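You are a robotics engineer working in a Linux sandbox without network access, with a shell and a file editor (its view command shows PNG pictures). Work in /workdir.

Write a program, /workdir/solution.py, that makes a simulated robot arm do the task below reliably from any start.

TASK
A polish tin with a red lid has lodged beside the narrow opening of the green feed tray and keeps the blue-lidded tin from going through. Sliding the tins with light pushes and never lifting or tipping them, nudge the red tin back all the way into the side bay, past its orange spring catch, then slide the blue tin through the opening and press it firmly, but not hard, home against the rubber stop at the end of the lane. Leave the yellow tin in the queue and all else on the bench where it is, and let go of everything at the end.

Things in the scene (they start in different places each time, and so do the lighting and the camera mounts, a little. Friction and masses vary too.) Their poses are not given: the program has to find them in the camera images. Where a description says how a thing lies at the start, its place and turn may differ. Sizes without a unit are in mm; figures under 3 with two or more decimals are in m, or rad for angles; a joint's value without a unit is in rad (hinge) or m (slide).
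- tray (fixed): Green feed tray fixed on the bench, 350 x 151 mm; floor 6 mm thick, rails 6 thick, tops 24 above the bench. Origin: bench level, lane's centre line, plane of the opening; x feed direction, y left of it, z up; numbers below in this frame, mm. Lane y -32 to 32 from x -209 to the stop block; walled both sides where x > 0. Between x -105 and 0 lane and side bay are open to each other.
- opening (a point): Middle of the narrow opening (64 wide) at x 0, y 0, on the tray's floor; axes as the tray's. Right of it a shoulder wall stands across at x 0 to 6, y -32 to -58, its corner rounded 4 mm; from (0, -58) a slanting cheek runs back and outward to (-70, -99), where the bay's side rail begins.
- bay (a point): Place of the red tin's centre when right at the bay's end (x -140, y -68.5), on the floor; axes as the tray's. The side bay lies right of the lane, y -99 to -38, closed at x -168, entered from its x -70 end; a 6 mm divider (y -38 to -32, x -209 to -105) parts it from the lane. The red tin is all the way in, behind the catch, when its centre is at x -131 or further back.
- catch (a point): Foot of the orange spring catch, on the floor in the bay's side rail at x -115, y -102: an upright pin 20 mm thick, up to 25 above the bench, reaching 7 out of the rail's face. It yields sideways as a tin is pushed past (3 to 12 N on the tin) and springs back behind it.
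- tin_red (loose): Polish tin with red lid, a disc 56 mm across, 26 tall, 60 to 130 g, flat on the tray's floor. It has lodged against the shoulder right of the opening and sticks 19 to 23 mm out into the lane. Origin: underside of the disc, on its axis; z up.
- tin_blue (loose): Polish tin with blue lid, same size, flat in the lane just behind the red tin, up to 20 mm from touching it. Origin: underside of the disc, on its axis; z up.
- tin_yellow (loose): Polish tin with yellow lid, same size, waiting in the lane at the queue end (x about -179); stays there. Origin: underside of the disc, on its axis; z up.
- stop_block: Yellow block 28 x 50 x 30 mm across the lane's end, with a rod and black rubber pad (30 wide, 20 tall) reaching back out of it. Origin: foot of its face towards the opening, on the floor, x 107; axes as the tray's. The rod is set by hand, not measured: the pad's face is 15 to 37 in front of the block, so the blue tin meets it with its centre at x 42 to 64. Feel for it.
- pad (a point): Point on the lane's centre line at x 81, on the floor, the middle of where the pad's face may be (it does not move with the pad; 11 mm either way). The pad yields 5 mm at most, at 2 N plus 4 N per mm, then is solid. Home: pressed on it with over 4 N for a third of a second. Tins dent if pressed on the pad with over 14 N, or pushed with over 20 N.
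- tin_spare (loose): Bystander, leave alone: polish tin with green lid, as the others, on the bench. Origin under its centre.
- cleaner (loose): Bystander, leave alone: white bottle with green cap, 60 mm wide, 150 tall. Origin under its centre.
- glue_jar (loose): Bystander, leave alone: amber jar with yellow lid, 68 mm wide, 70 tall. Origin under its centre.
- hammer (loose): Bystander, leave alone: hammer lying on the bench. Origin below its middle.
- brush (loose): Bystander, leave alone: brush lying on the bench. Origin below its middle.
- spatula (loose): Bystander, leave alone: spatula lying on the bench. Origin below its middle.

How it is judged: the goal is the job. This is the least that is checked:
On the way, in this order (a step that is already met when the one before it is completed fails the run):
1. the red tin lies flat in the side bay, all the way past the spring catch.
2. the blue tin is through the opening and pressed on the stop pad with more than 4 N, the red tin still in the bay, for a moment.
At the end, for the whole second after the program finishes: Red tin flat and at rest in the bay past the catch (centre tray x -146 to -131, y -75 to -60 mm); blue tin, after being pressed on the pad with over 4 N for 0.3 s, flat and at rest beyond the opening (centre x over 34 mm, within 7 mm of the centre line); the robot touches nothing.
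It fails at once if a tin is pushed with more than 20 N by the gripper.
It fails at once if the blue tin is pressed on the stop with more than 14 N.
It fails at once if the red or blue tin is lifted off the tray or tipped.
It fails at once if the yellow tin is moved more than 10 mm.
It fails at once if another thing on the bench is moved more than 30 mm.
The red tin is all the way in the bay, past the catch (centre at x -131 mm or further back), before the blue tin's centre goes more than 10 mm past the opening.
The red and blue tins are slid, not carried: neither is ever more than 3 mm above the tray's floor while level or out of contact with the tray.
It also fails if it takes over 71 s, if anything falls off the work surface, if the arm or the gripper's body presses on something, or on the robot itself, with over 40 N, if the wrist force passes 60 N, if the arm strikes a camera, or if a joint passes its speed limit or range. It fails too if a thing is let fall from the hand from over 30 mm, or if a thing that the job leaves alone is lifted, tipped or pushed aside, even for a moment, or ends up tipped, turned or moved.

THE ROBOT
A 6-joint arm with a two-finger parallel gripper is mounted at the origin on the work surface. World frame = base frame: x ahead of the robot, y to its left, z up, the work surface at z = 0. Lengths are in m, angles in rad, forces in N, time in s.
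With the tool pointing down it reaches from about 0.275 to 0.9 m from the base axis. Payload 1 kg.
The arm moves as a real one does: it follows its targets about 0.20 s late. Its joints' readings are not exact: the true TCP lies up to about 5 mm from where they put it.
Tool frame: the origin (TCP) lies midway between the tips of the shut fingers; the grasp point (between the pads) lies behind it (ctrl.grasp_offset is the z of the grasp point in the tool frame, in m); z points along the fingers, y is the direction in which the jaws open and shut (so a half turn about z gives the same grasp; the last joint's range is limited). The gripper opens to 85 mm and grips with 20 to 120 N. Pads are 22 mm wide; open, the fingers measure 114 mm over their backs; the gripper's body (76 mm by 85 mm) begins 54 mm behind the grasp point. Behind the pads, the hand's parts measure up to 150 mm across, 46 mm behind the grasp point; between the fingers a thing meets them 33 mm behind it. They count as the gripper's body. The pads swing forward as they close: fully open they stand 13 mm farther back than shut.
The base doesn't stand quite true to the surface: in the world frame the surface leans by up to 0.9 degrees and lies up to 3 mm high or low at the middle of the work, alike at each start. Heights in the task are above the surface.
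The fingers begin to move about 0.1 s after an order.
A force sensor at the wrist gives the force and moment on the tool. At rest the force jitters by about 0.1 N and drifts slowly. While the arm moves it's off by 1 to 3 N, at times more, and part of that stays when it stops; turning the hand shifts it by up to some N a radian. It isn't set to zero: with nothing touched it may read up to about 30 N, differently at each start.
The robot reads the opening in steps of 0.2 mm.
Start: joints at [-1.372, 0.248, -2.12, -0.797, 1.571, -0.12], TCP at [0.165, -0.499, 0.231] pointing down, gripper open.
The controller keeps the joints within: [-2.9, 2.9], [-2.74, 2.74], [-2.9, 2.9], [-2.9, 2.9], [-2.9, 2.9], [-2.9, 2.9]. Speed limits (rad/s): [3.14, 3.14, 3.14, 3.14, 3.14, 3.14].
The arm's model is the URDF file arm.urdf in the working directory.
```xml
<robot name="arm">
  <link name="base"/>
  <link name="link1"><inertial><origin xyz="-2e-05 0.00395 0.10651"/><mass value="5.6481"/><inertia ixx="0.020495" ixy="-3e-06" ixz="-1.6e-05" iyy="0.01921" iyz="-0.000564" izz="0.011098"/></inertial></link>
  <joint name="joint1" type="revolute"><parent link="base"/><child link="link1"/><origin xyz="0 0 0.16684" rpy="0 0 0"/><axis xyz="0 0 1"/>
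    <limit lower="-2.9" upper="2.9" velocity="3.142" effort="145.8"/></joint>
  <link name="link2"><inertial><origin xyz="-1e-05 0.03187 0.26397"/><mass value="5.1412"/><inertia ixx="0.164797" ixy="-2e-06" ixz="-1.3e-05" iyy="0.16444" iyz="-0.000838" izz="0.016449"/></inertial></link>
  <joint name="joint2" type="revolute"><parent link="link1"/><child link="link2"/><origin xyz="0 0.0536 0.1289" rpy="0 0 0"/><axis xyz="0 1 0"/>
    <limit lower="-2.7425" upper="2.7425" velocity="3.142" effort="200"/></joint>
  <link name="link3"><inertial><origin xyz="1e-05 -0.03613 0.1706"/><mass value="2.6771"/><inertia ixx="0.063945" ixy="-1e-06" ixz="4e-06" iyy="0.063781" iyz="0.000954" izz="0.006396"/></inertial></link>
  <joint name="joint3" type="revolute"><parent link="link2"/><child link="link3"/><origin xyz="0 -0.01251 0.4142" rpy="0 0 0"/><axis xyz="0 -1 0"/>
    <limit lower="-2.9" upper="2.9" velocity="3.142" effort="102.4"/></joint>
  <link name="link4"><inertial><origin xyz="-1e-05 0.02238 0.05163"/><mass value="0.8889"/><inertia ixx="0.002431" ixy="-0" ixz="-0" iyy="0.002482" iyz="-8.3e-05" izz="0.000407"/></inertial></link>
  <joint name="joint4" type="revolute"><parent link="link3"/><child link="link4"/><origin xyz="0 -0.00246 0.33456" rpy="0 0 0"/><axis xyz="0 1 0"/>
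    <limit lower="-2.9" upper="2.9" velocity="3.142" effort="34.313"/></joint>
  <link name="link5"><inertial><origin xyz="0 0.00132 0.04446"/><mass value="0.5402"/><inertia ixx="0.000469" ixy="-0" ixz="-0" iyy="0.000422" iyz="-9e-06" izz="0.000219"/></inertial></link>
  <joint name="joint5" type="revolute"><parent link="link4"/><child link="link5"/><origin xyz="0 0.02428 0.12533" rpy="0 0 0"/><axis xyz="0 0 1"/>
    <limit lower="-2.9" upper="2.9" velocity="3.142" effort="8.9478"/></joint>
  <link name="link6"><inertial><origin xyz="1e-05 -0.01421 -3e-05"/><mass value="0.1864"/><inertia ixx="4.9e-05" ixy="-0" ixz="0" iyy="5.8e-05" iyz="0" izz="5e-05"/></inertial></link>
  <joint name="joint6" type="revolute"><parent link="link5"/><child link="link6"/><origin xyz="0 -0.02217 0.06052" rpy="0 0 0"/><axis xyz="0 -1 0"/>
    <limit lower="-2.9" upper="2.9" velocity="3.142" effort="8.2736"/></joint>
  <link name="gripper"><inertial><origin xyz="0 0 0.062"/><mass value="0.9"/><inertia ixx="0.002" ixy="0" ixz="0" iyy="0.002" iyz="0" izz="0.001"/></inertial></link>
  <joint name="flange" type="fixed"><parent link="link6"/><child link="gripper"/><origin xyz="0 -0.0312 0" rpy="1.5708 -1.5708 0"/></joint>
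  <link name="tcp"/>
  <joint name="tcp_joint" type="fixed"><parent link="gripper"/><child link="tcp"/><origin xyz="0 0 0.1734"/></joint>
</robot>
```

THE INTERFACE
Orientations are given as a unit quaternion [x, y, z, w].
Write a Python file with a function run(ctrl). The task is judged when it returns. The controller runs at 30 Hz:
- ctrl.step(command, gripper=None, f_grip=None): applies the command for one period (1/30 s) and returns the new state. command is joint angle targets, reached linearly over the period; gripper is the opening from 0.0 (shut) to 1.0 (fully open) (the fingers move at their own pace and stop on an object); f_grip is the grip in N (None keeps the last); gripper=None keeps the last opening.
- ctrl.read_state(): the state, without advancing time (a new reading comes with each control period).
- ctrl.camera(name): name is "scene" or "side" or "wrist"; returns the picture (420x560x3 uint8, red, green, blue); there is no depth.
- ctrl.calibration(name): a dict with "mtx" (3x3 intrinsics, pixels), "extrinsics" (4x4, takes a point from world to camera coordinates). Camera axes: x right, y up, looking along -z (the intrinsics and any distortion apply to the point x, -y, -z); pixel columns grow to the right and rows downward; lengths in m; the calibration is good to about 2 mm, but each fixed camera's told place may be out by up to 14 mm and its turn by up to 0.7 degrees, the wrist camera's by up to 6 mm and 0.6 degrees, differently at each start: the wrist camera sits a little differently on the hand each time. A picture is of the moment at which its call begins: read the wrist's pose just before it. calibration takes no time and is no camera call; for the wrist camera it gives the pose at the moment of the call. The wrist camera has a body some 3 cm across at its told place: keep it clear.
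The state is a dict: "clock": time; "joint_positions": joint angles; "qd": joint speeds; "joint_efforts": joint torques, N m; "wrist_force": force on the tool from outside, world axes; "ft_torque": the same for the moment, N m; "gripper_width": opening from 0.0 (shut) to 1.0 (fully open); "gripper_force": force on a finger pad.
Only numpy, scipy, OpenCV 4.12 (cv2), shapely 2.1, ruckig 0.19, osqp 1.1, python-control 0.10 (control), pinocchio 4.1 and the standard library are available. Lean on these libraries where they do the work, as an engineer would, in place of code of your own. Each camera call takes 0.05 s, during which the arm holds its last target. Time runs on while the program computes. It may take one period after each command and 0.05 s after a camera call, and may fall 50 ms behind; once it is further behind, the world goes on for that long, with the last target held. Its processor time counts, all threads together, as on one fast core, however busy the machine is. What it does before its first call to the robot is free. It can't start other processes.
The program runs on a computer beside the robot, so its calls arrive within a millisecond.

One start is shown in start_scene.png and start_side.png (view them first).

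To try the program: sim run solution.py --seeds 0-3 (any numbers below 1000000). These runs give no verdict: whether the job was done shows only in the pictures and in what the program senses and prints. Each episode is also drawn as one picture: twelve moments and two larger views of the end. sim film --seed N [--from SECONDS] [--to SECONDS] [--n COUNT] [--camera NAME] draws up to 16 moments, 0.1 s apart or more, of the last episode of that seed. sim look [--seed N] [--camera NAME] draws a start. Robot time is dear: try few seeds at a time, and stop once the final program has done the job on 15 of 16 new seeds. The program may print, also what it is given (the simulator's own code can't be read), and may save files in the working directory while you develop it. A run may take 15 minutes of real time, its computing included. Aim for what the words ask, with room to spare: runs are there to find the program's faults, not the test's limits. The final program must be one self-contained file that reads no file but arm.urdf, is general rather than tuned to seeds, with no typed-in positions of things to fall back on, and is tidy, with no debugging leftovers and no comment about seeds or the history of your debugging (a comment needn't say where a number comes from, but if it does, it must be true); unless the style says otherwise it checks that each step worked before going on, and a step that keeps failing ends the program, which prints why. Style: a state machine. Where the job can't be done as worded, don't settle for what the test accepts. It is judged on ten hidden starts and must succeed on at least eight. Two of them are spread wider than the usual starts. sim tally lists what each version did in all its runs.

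View /workdir/start_scene.png

View /workdir/start_side.png

```bash
cd /workdir; ls -la; sim --help; sim run --help; sim look --help; sim film --help; nproc
```

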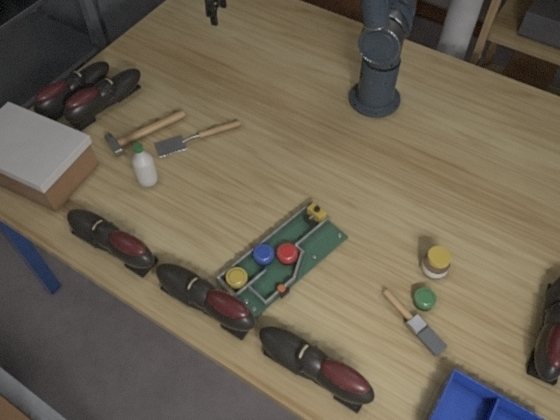

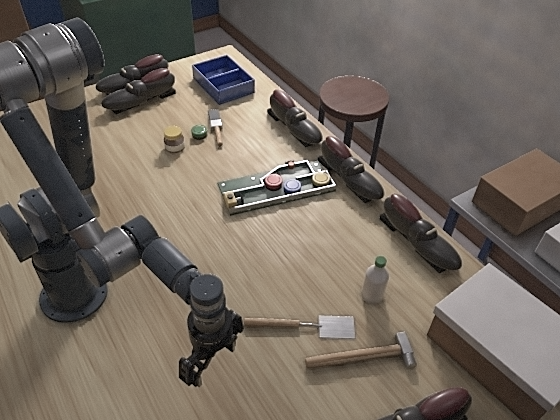

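```text
total 700
drwxr-xr-x  3 agent agent   4096 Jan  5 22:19 .
drwxr-xr-x 23 root  root    4096 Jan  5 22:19 ..
-rw-r--r--  1 agent agent   3038 Jan  1  1970 arm.urdf
drwxr-xr-x  2 agent agent   4096 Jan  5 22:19 pics
-rw-r--r--  1 agent agent 317750 Jan  1  1970 start_scene.png
-rw-r--r--  1 agent agent 379111 Jan  1  1970 start_side.png
usage: sim [-h] {run,look,film,tally} ...

positional arguments:
  {run,look,film,tally}

options:
  -h, --help            show this help message and exit
usage: sim run [-h] [--seeds SEEDS] [--film] program

positional arguments:
  program

options:
  -h, --help     show this help message and exit
  --seeds SEEDS
  --film
usage: sim look [-h] [--seed SEED] [--camera CAMERA]

options:
  -h, --help       show this help message and exit
  --seed SEED
  --camera CAMERA
usage: sim film [-h] [--seed SEED] [--from START] [--to STOP] [--n N]
                [--camera CAMERA]

options:
  -h, --help       show this help message and exit
  --seed SEED
  --from START
  --to STOP
  --n N
  --camera CAMERA
4
```

```bash
cd /workdir; for s in 0 1 2 3 4 5; do sim look --seed $s; done; sim look --seed 0 --camera wrist; ls -la pics; sim tally
```

```text
picture: /workdir/pics/look_1.png
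picture: /workdir/pics/look_2.png
picture: /workdir/pics/look_3.png
picture: /workdir/pics/look_4.png
picture: /workdir/pics/look_5.png
picture: /workdir/pics/look_6.png
picture: /workdir/pics/look_7.png
total 2240
drwxr-xr-x 2 agent agent   4096 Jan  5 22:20 .
drwxr-xr-x 3 agent agent   4096 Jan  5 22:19 ..
-rw-r--r-- 1 agent agent 326385 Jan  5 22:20 look_1.png
-rw-r--r-- 1 agent agent 328279 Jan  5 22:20 look_2.png
-rw-r--r-- 1 agent agent 334177 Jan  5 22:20 look_3.png
-rw-r--r-- 1 agent agent 332819 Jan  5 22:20 look_4.png
-rw-r--r-- 1 agent agent 331100 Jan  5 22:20 look_5.png
-rw-r--r-- 1 agent agent 326183 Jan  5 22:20 look_6.png
-rw-r--r-- 1 agent agent 294110 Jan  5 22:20 look_7.png
no runs yet
```

```bash
cd /workdir; python3 -c "
import cv2,numpy as np
I=[cv2.imread(f'pics/look_{i}.png') for i in range(1,8)]
print([i.shape for i in I])
cv2.imwrite('pics/m.png',np.vstack([np.hstack(I[:3]),np.hstack(I[3:6])]))"
```

View /workdir/pics/m.png

View /workdir/pics/look_7.png

```text
[(420, 560, 3), (420, 560, 3), (420, 560, 3), (420, 560, 3), (420, 560, 3), (420, 560, 3), (420, 560, 3)]
```

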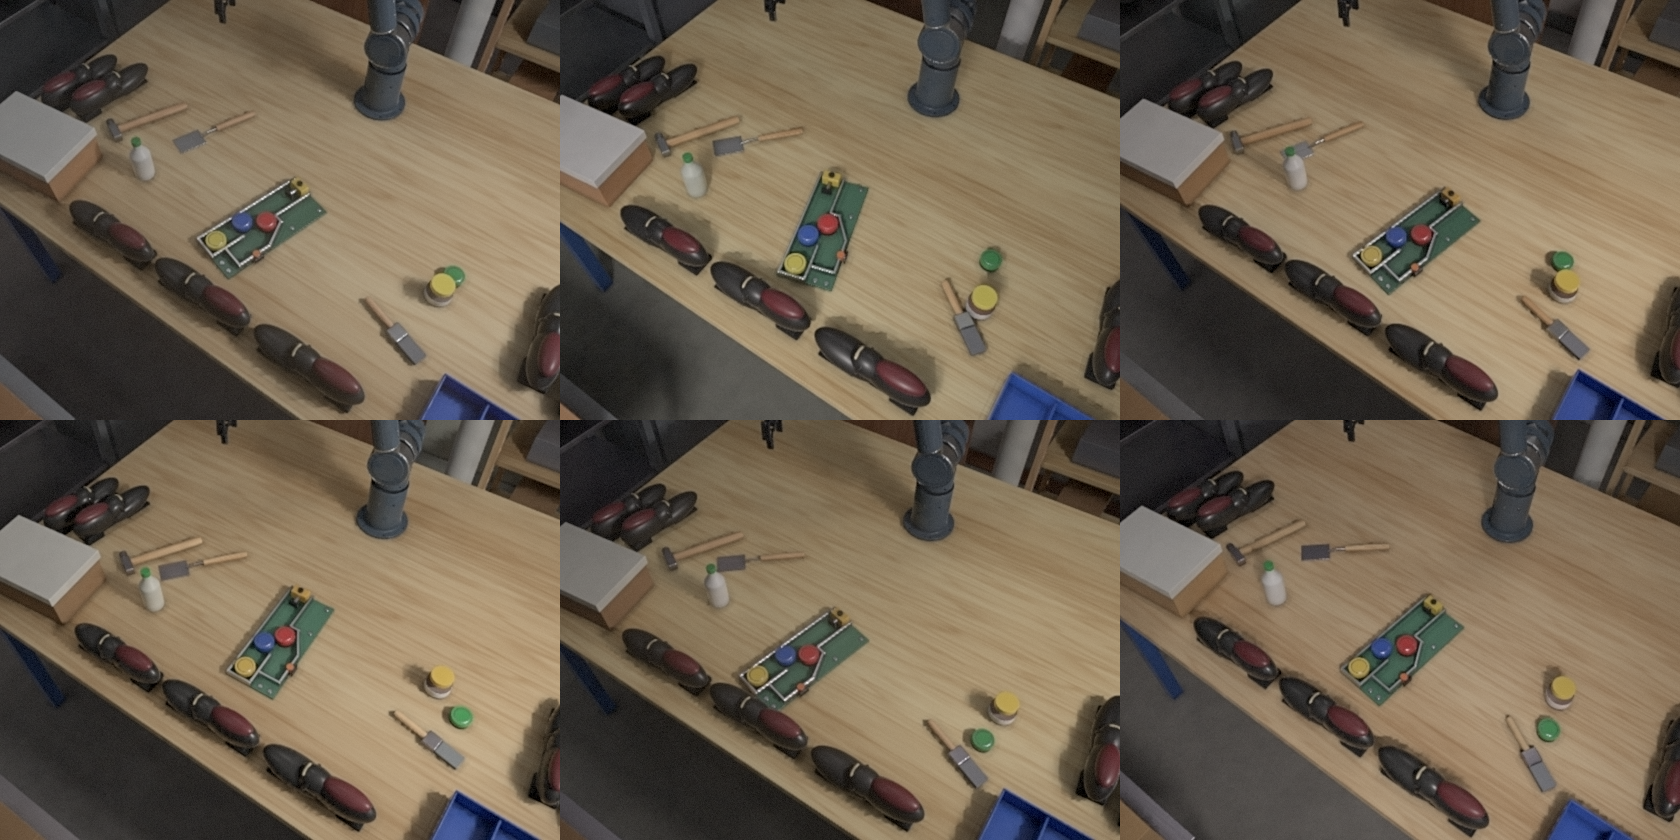

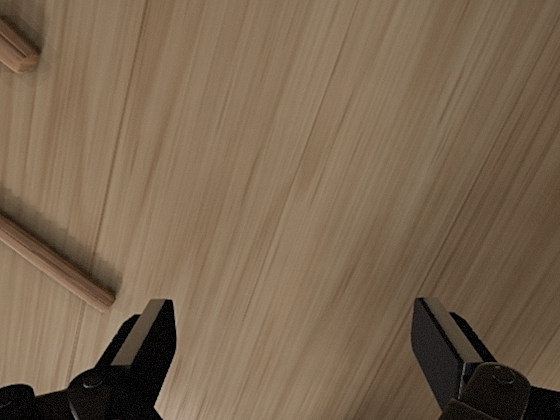

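```bash
cd /workdir; python3 -c "
import cv2,numpy as np
I=[cv2.imread(f'pics/look_{i}.png') for i in range(1,7)]+[cv2.imread('start_side.png')]
for im,ps in [(I[0],[(266,221),(242,221),(216,240),(300,215),(400,200),(225,305)]),(I[3],[(285,215),(264,221),(245,246),(310,205),(400,200)]),(I[6],[(273,180),(292,184),(320,177),(240,184),(200,200)])]:
  h=cv2.cvtColor(cv2.blur(im,(3,3)),cv2.COLOR_BGR2HSV)
  print([tuple(int(v) for v in h[y,x]) for x,y in ps])
a=cv2.resize(I[0][160:290,180:340],None,fx=5,fy=5,interpolation=cv2.INTER_CUBIC)
b=cv2.resize(I[6][120:250,200:360],None,fx=5,fy=5,interpolation=cv2.INTER_CUBIC)
cv2.imwrite('pics/m.png',np.hstack([a,b]))"; python3 -c "import pinocchio,ruckig;print(pinocchio.__version__)"; python3 -c "import matplotlib"
```

View /workdir/pics/m.png

```text
[(1, 145, 144), (113, 124, 132), (26, 122, 155), (68, 54, 94), (17, 80, 159), (1, 92, 75)]
[(1, 157, 159), (112, 133, 136), (22, 137, 179), (72, 73, 109), (17, 92, 167)]
[(0, 54, 223), (122, 20, 227), (21, 64, 216), (67, 16, 143), (18, 56, 182)]
4.1.0
```

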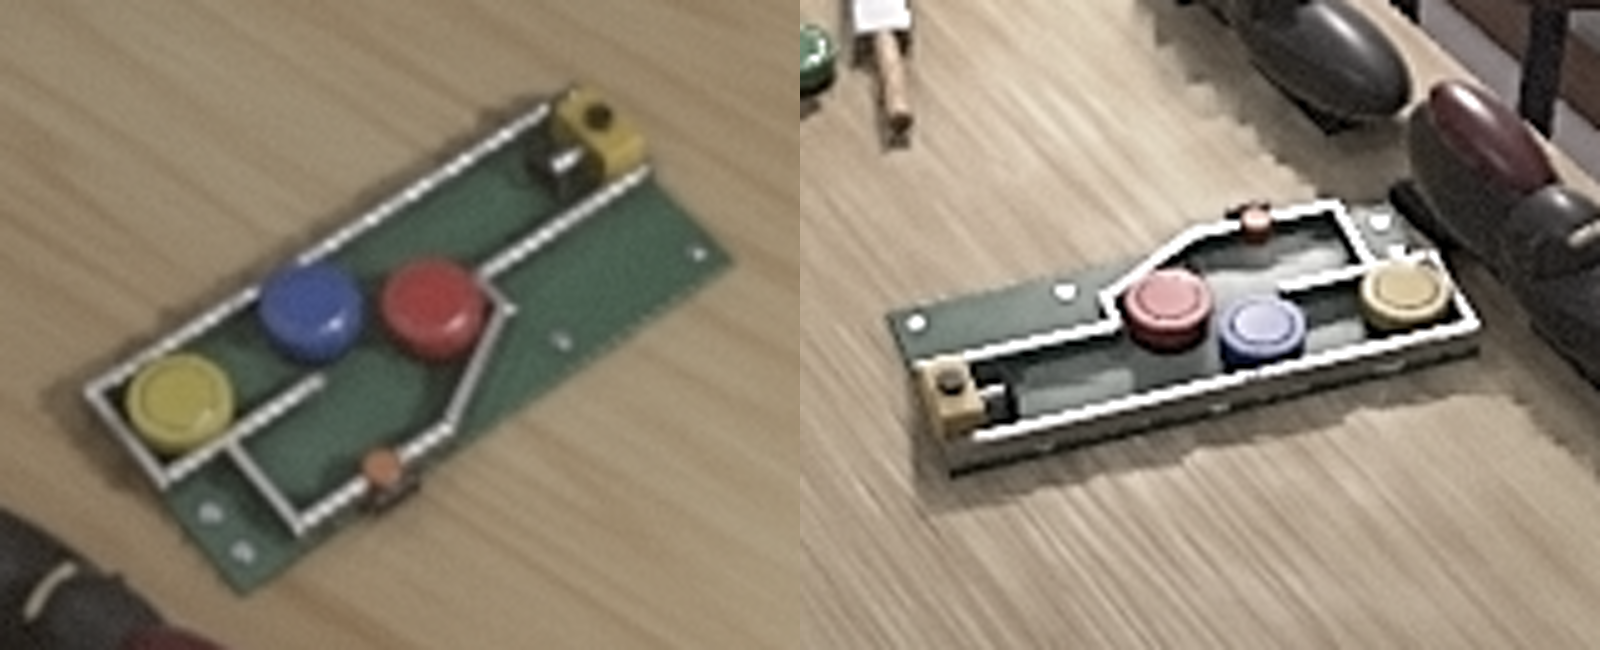

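```bash
mkdir -p /workdir/dev /workdir/data; cd /workdir; cat > dev/survey.py <<'EOF'
import itertools, pickle, time
import cv2, numpy as np, pinocchio as pin
from scipy.spatial.transform import Rotation as Rot
M=pin.buildModelFromUrdf('arm.urdf'); D=M.createData(); F=M.getFrameId('tcp')
def fk(q):
    pin.framesForwardKinematics(M,D,np.asarray(q,float)); return D.oMf[F].homogeneous.copy()
def down(yaw): return Rot.from_euler('z',yaw).as_matrix()@np.diag([1.,-1,-1])
def ik(p,R,q):
    q=q.copy()
    for _ in range(30):
        T=fk(q); e=np.r_[p-T[:3,3],pin.log3(R@T[:3,:3].T)]
        if np.linalg.norm(e)<1e-6: break
        J=pin.computeFrameJacobian(M,D,q,F,pin.LOCAL_WORLD_ALIGNED)
        d=np.linalg.solve(J.T@J+1e-6*np.eye(6),J.T@e); q+=d*min(1,.4/np.abs(d).max())
    return q
def blobs(im,c,h0,dh):
    h=cv2.cvtColor(cv2.GaussianBlur(im,(3,3),0),cv2.COLOR_RGB2HSV).astype(int)
    m=(np.abs((h[...,0]-h0+90)%180-90)<=dh)&(h[...,1]>105)&(h[...,2]>70)
    n,l,s,ce=cv2.connectedComponentsWithStats(m.astype(np.uint8))
    W=np.linalg.inv(c['extrinsics']);K=np.array(c['mtx']);o=[]
    for i in range(1,n):
        if 80<s[i,4]<900:
            d=W[:3,:3]@(np.linalg.solve(K,[*ce[i],1])*[1,-1,-1]); o.append((W[:3,3]+d*(0.03-W[2,3])/d[2])[:2])
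    return o
def run(ctrl):
    log=[];shots=[]
    q=np.array(ctrl.read_state()['joint_positions'])
    def shot(n):
        s=ctrl.read_state();c=ctrl.calibration(n);im=ctrl.camera(n);shots.append((n,s,c,im));return im,c
    def go(q1,T,g=None,hold=15):
        nonlocal q
        n=int(T*30)
        for i in range(1,n+hold+1):
            u=min(1,i/n);u=u**3*(10-15*u+6*u*u);c=q+(q1-q)*u;log.append((c,ctrl.step(c,g)))
        q=q1
    im,c=shot('scene');shot('side');_,cw=shot('wrist')
    np.set_printoptions(precision=4,suppress=True)
    for s in shots: print(s[0],s[2].keys(),s[2]['mtx'],np.linalg.inv(s[2]['extrinsics']))
    X=np.linalg.inv(fk(q))@np.linalg.inv(cw['extrinsics']);print(fk(q),X)
    best=min(itertools.product(blobs(im,c,0,6),blobs(im,c,113,12),blobs(im,c,26,6)),key=lambda t:abs(np.linalg.norm(t[0]-t[1])-.066)+abs(np.linalg.norm(t[0]-t[2])-.156)+abs(np.linalg.norm(t[1]-t[2])-.1))
    r,b,y=best;print(best);yaw=np.arctan2(*(r-y)[::-1])+.253;print(yaw)
    T=fk(q);y0=np.arctan2(T[1,0],T[0,0])-q[0]+q[5];print('y0',y0)
    qs=q.copy();qs[0]=np.arctan2(b[1],b[0]);qs[5]=0;T=fk(qs);y0=np.arctan2(T[1,0],T[0,0])
    a=y0+((yaw-y0+np.pi/4)%(np.pi/2)-np.pi/4)
    try:
      first=True
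      for da,z,g in [(0,.2,1),(0,.2,0),(-np.pi/2,.2,0),(np.pi/2,.2,0),(np.pi/2,.12,0),(0,.12,0),(-np.pi/2,.12,0),(-np.pi/2,.06,0),(0,.06,0),(np.pi/2,.06,0)]:
        R=down(a+da);cp=R@X[:3,3];ax=R@-X[:3,2];off=cp+ax*(-(z+cp[2]-.02)/ax[2])
        p=np.r_[(b+r)/2-off[:2],z]
        q1=ik(p,R,qs if first else q);print(p,q1)
        go(q1,max(1.2,np.abs(q1-q).max()*1.1+.5),g);first=False;shot('wrist')
      shot('scene');shot('side')
      for d in [(.05,0,0),(-.05,0,0),(0,.05,0),(0,-.05,0),(0,0,.04),(0,0,-.04)]:
        for i in range(75):
            if i<60: p=p+np.array(d)/60
            q=ik(p,R,q);log.append((q,ctrl.step(q)))
    finally:
      pickle.dump((log,shots),open('data/survey.pkl','wb'))
EOF
sim run dev/survey.py --seeds 0
```

```text
seed 0: ran (42.55 s)
  peaks (forces smoothed over 0.04 s; joint_speed as a share of its limit): {'wrist_N': 1.37, 'joint_speed': 0.43}
  printed:
    scene dict_keys(['mtx', 'extrinsics']) [[548.5883   0.     269.7975]
     [  0.     548.5883 209.9141]
     [  0.       0.       1.    ]] [[-0.5742 -0.671   0.4691  1.2996]
     [ 0.8187 -0.4751  0.3225  0.4751]
     [ 0.0065  0.5692  0.8221  1.3149]
     [ 0.      0.      0.      1.    ]]
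    side dict_keys(['mtx', 'extrinsics']) [[534.8371   0.     275.2532]
     [  0.     534.8371 211.751 ]
     [  0.       0.       1.    ]] [[ 0.8346  0.386  -0.393  -0.0303]
     [-0.5508  0.5937 -0.5867 -0.9665]
     [ 0.0069  0.7061  0.7081  1.147 ]
     [ 0.      0.      0.      1.    ]]
    wrist dict_keys(['mtx', 'extrinsics']) [[406.6778   0.     285.9481]
     [  0.     406.6778 210.8813]
     [  0.       0.       1.    ]] [[-0.9495  0.2976  0.0999  0.1901]
     [-0.3139 -0.8969 -0.3115 -0.572 ]
     [-0.0031 -0.3271  0.945   0.3662]
     [ 0.      0.      0.      1.    ]]
    [[ 0.3134 -0.9496 -0.0036  0.1636]
     [-0.9494 -0.3134  0.0182 -0.4937]
     [-0.0184 -0.0023 -0.9998  0.2244]
     [ 0.      0.      0.      1.    ]] [[ 0.0005  0.9508  0.3097  0.0801]
     [ 1.     -0.0007  0.0006 -0.0009]
     [ 0.0008  0.3097 -0.9508 -0.1433]
     [ 0.      0.      0.      1.    ]]
    (array([ 0.6051, -0.0151]), array([ 0.6425, -0.0707]), array([ 0.7331, -0.0965]))
    2.8285167181309596
    y0 1.672294348578629e-05
    [ 0.6475 -0.0517  0.2   ] [-0.1767  0.5389 -1.7673 -0.7355  1.5708  0.1364]
    [ 0.6475 -0.0517  0.2   ] [-0.1767  0.5389 -1.7673 -0.7355  1.5708  0.1364]
    [ 0.615  -0.0666  0.2   ] [-0.2097  0.4827 -1.8704 -0.7823  1.5708  1.6742]
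    [ 0.6326 -0.0192  0.2   ] [-0.1299  0.5085 -1.8234 -0.7611  1.5708  4.8955]
    [ 0.6245 -0.044   0.12  ] [-0.171   0.6519 -1.901  -0.9821  1.5708  4.8545]
    [ 0.6227 -0.0436  0.12  ] [-0.1709  0.6493 -1.9071 -0.9856  1.5708  6.4254]
    [ 0.6231 -0.0418  0.12  ] [-0.1679  0.6496 -1.9063 -0.9851  1.5708  7.9991]
    [ 0.6291 -0.0232  0.06  ] [-0.137   0.7892 -1.8989 -1.1173  1.5708  8.0301]
    [ 0.6041 -0.0376  0.06  ] [-0.1662  0.7631 -1.9797 -1.172   1.5708  6.43  ]
    [ 0.6185 -0.0626  0.06  ] [-0.2022  0.7804 -1.9255 -1.1352  1.5708  4.8233]
seed 0 drawn, picture: /workdir/pics/film_1_0.png
1 run
```

```bash
cd /workdir; cat > dev/v1.py <<'EOF'
import pickle,cv2,numpy as np,matplotlib.pyplot as plt
log,shots=pickle.load(open('data/survey.pkl','rb'))
I=[s[3][...,::-1] for s in shots[3:]]
cv2.imwrite('pics/m.png',np.vstack([np.hstack(I[:3]),np.hstack([I[3],I[5],I[8]])]))
t=np.array([s['clock'] for c,s in log]);f,a=plt.subplots(4,1,figsize=(16,12))
a[0].plot(t,[s['wrist_force']-log[0][1]['wrist_force'] for c,s in log]);a[1].plot(t,[s['ft_torque']-log[0][1]['ft_torque'] for c,s in log]);a[2].plot(t,[s['joint_positions'] for c,s in log]);a[3].plot(t,[s['joint_positions']-c for c,s in log]);a[3].set_ylim(-.004,.004)
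for x in a:x.grid()
plt.tight_layout();plt.savefig('pics/p.png')
EOF
python3 dev/v1.py
```

View /workdir/pics/m.png

View /workdir/pics/p.png

View /workdir/pics/film_1_0.png

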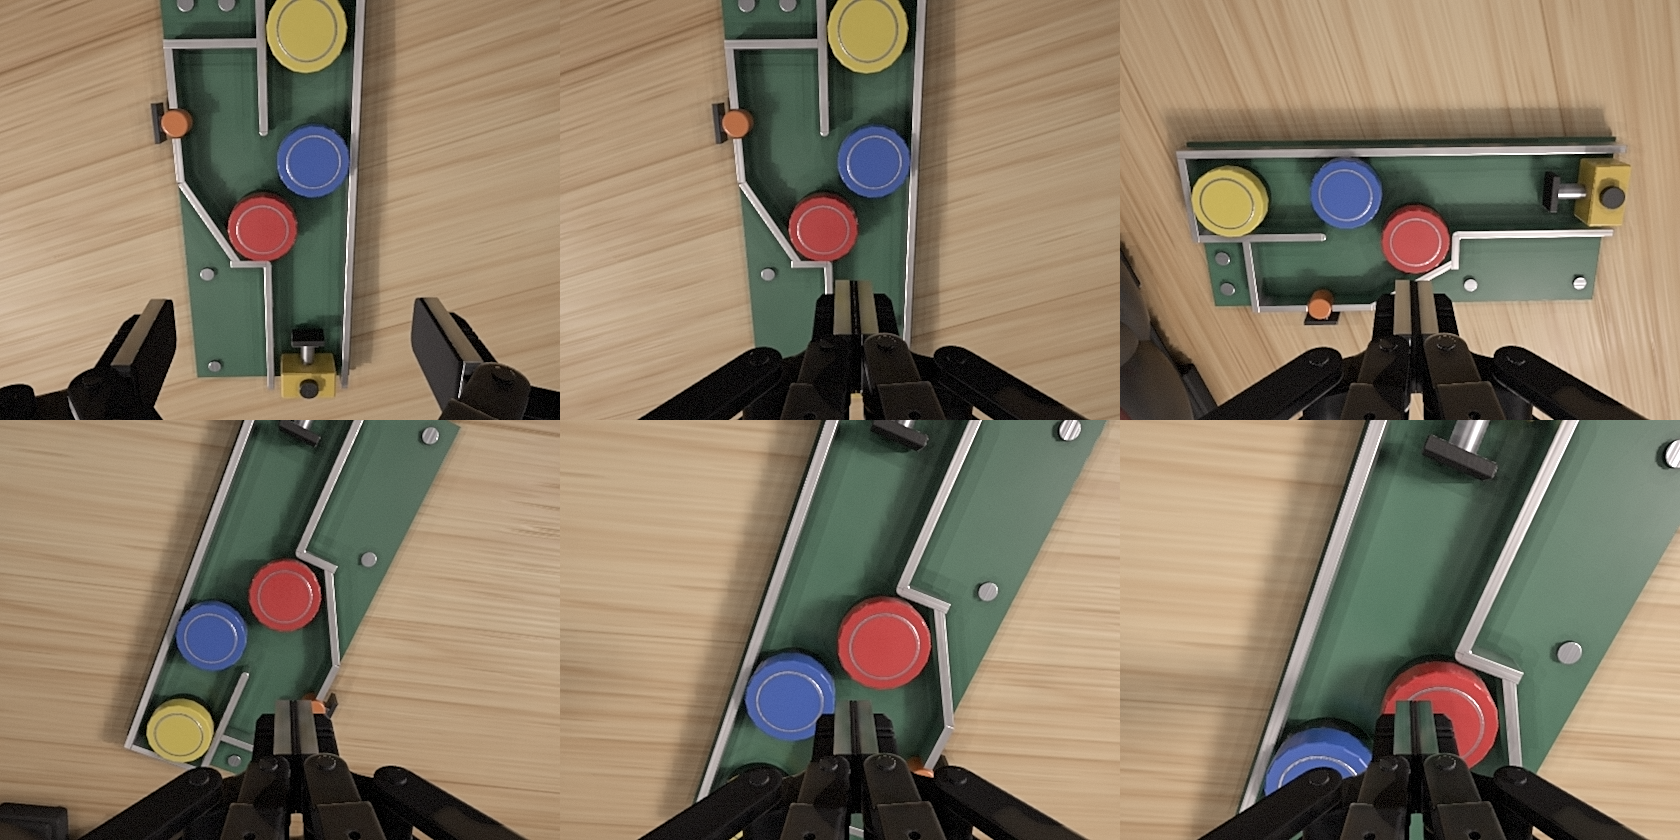

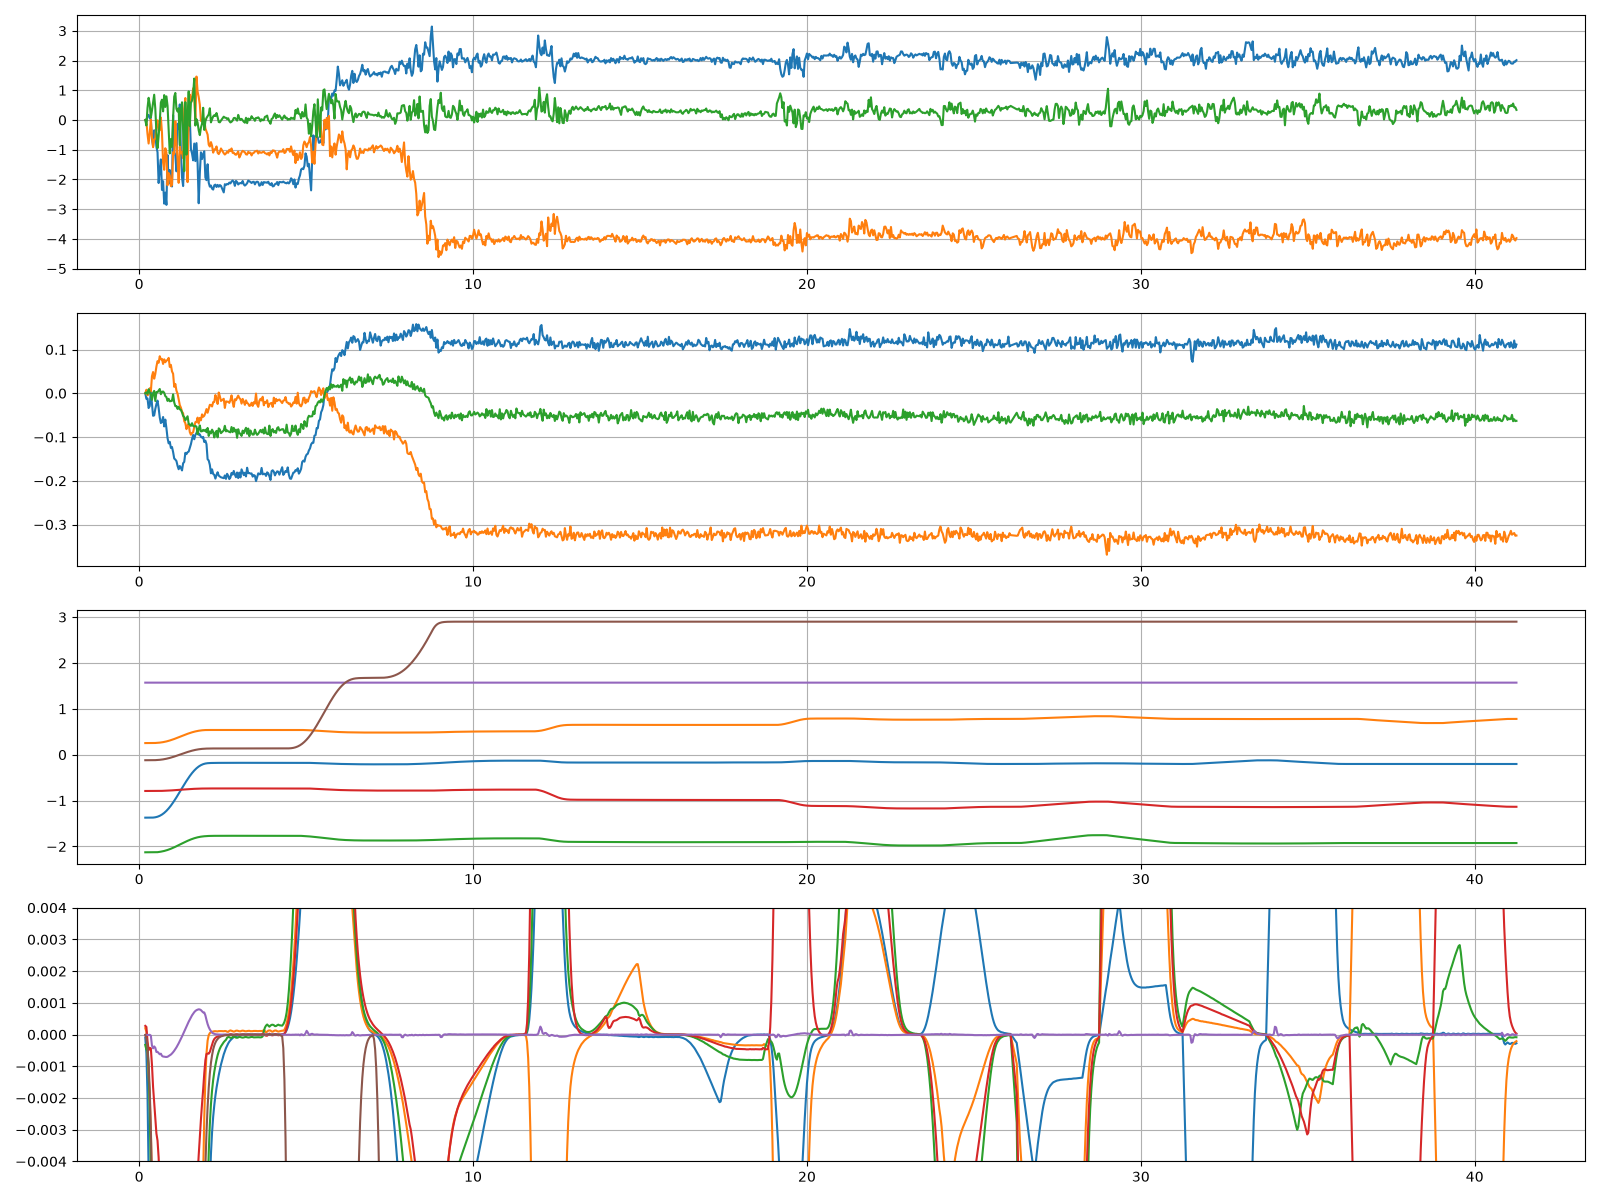

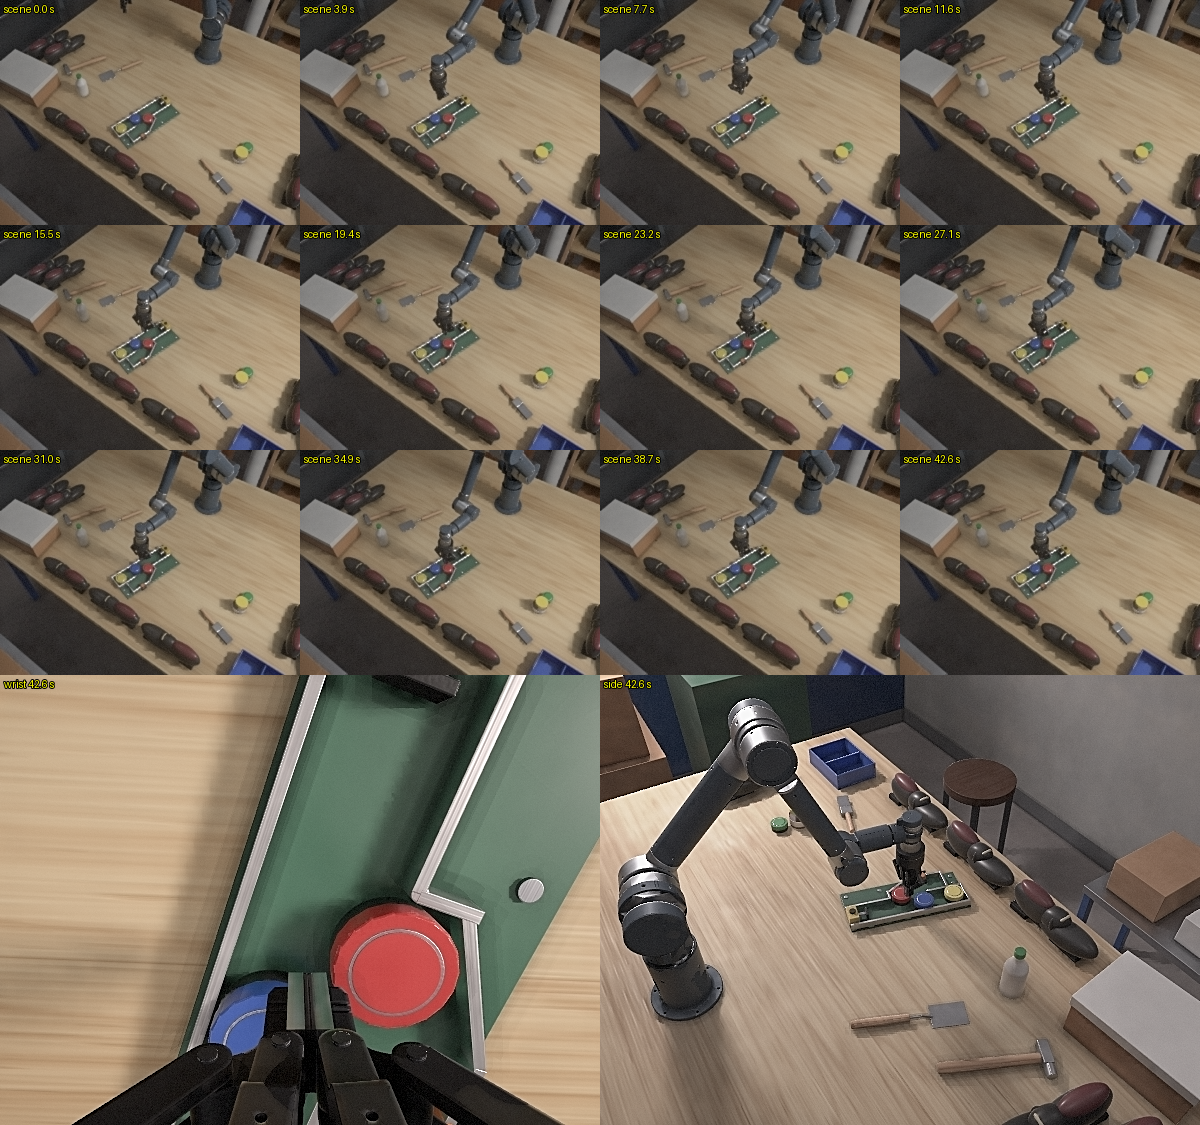

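```bash
cd /workdir; cat > dev/v2.py <<'EOF'
import pickle,cv2,numpy as np,sys
sys.path.insert(0,'dev');from survey import fk
np.set_printoptions(precision=4,suppress=True)
log,shots=pickle.load(open('data/survey.pkl','rb'))
for n,s,c,im in shots:
    if n=='wrist':
        X=np.linalg.inv(fk(s['joint_positions']))@np.linalg.inv(c['extrinsics']);print(X[:3,3],X[:3,2],s['gripper_width'],s['gripper_force'])
I=[s[3][...,::-1] for s in shots[3:]]
z=lambda im,x,y,w,h,k:cv2.resize(im[y:y+h,x:x+w],None,fx=k,fy=k,interpolation=cv2.INTER_CUBIC)
g=lambda im:(255*(im/255.)**.55).astype(np.uint8)
f=g(z(I[5],240,260,100,75,8))
Xi=np.linalg.inv(X);K=shots[3][2]['mtx']
for p in [(.011,0,0),(.011,.0075,0),(.011,-.0075,0),(.011,.0145,0),(.011,-.0145,0),(.011,0,-.03)]:
    u=K@((Xi@[*p,1])[:3]*[1,-1,-1]);u=u[:2]/u[2];print(p,u);cv2.circle(f,tuple(((u-[240,260]+.5)*8).astype(int)),3,(0,0,255),-1)
cv2.imwrite('pics/m.png',np.vstack([np.hstack([z(I[0],170,120,200,150,4),z(I[2],170,130,200,150,4)]),np.hstack([f,g(z(I[0],40,270,200,150,4))])]))
EOF
python3 dev/v2.py
```

View /workdir/pics/m.png

```text
[ 0.08   -0.0009 -0.143 ] [ 0.3104  0.0007 -0.9506] 0.9998009367681499 0.0
[ 0.08   -0.0009 -0.143 ] [ 0.3104  0.0007 -0.9506] 0.9998009367681499 0.0
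[ 0.08   -0.0009 -0.143 ] [ 0.3104  0.0007 -0.9506] 0.0 0.0
[ 0.08   -0.0009 -0.143 ] [ 0.3104  0.0007 -0.9506] 0.0 0.0
[ 0.08   -0.0009 -0.143 ] [ 0.3104  0.0007 -0.9506] 0.0 0.0
[ 0.08   -0.0009 -0.143 ] [ 0.3104  0.0007 -0.9506] 0.0 0.0
[ 0.08   -0.0009 -0.143 ] [ 0.3104  0.0007 -0.9506] 0.0 0.0
[ 0.08   -0.0009 -0.143 ] [ 0.3104  0.0007 -0.9506] 0.0 0.0
[ 0.08   -0.0009 -0.143 ] [ 0.3104  0.0007 -0.9506] 0.0 0.0
[ 0.08   -0.0009 -0.143 ] [ 0.3104  0.0007 -0.9506] 0.0 0.0
[ 0.08   -0.0009 -0.143 ] [ 0.3104  0.0007 -0.9506] 0.0 0.0
(0.011, 0, 0) [288.4454 265.5929]
(0.011, 0.0075, 0) [307.8297 265.608 ]
(0.011, -0.0075, 0) [269.0623 265.5778]
(0.011, 0.0145, 0) [325.9228 265.6221]
(0.011, -0.0145, 0) [250.9726 265.5638]
(0.011, 0, -0.03) [288.9183 307.0935]
```

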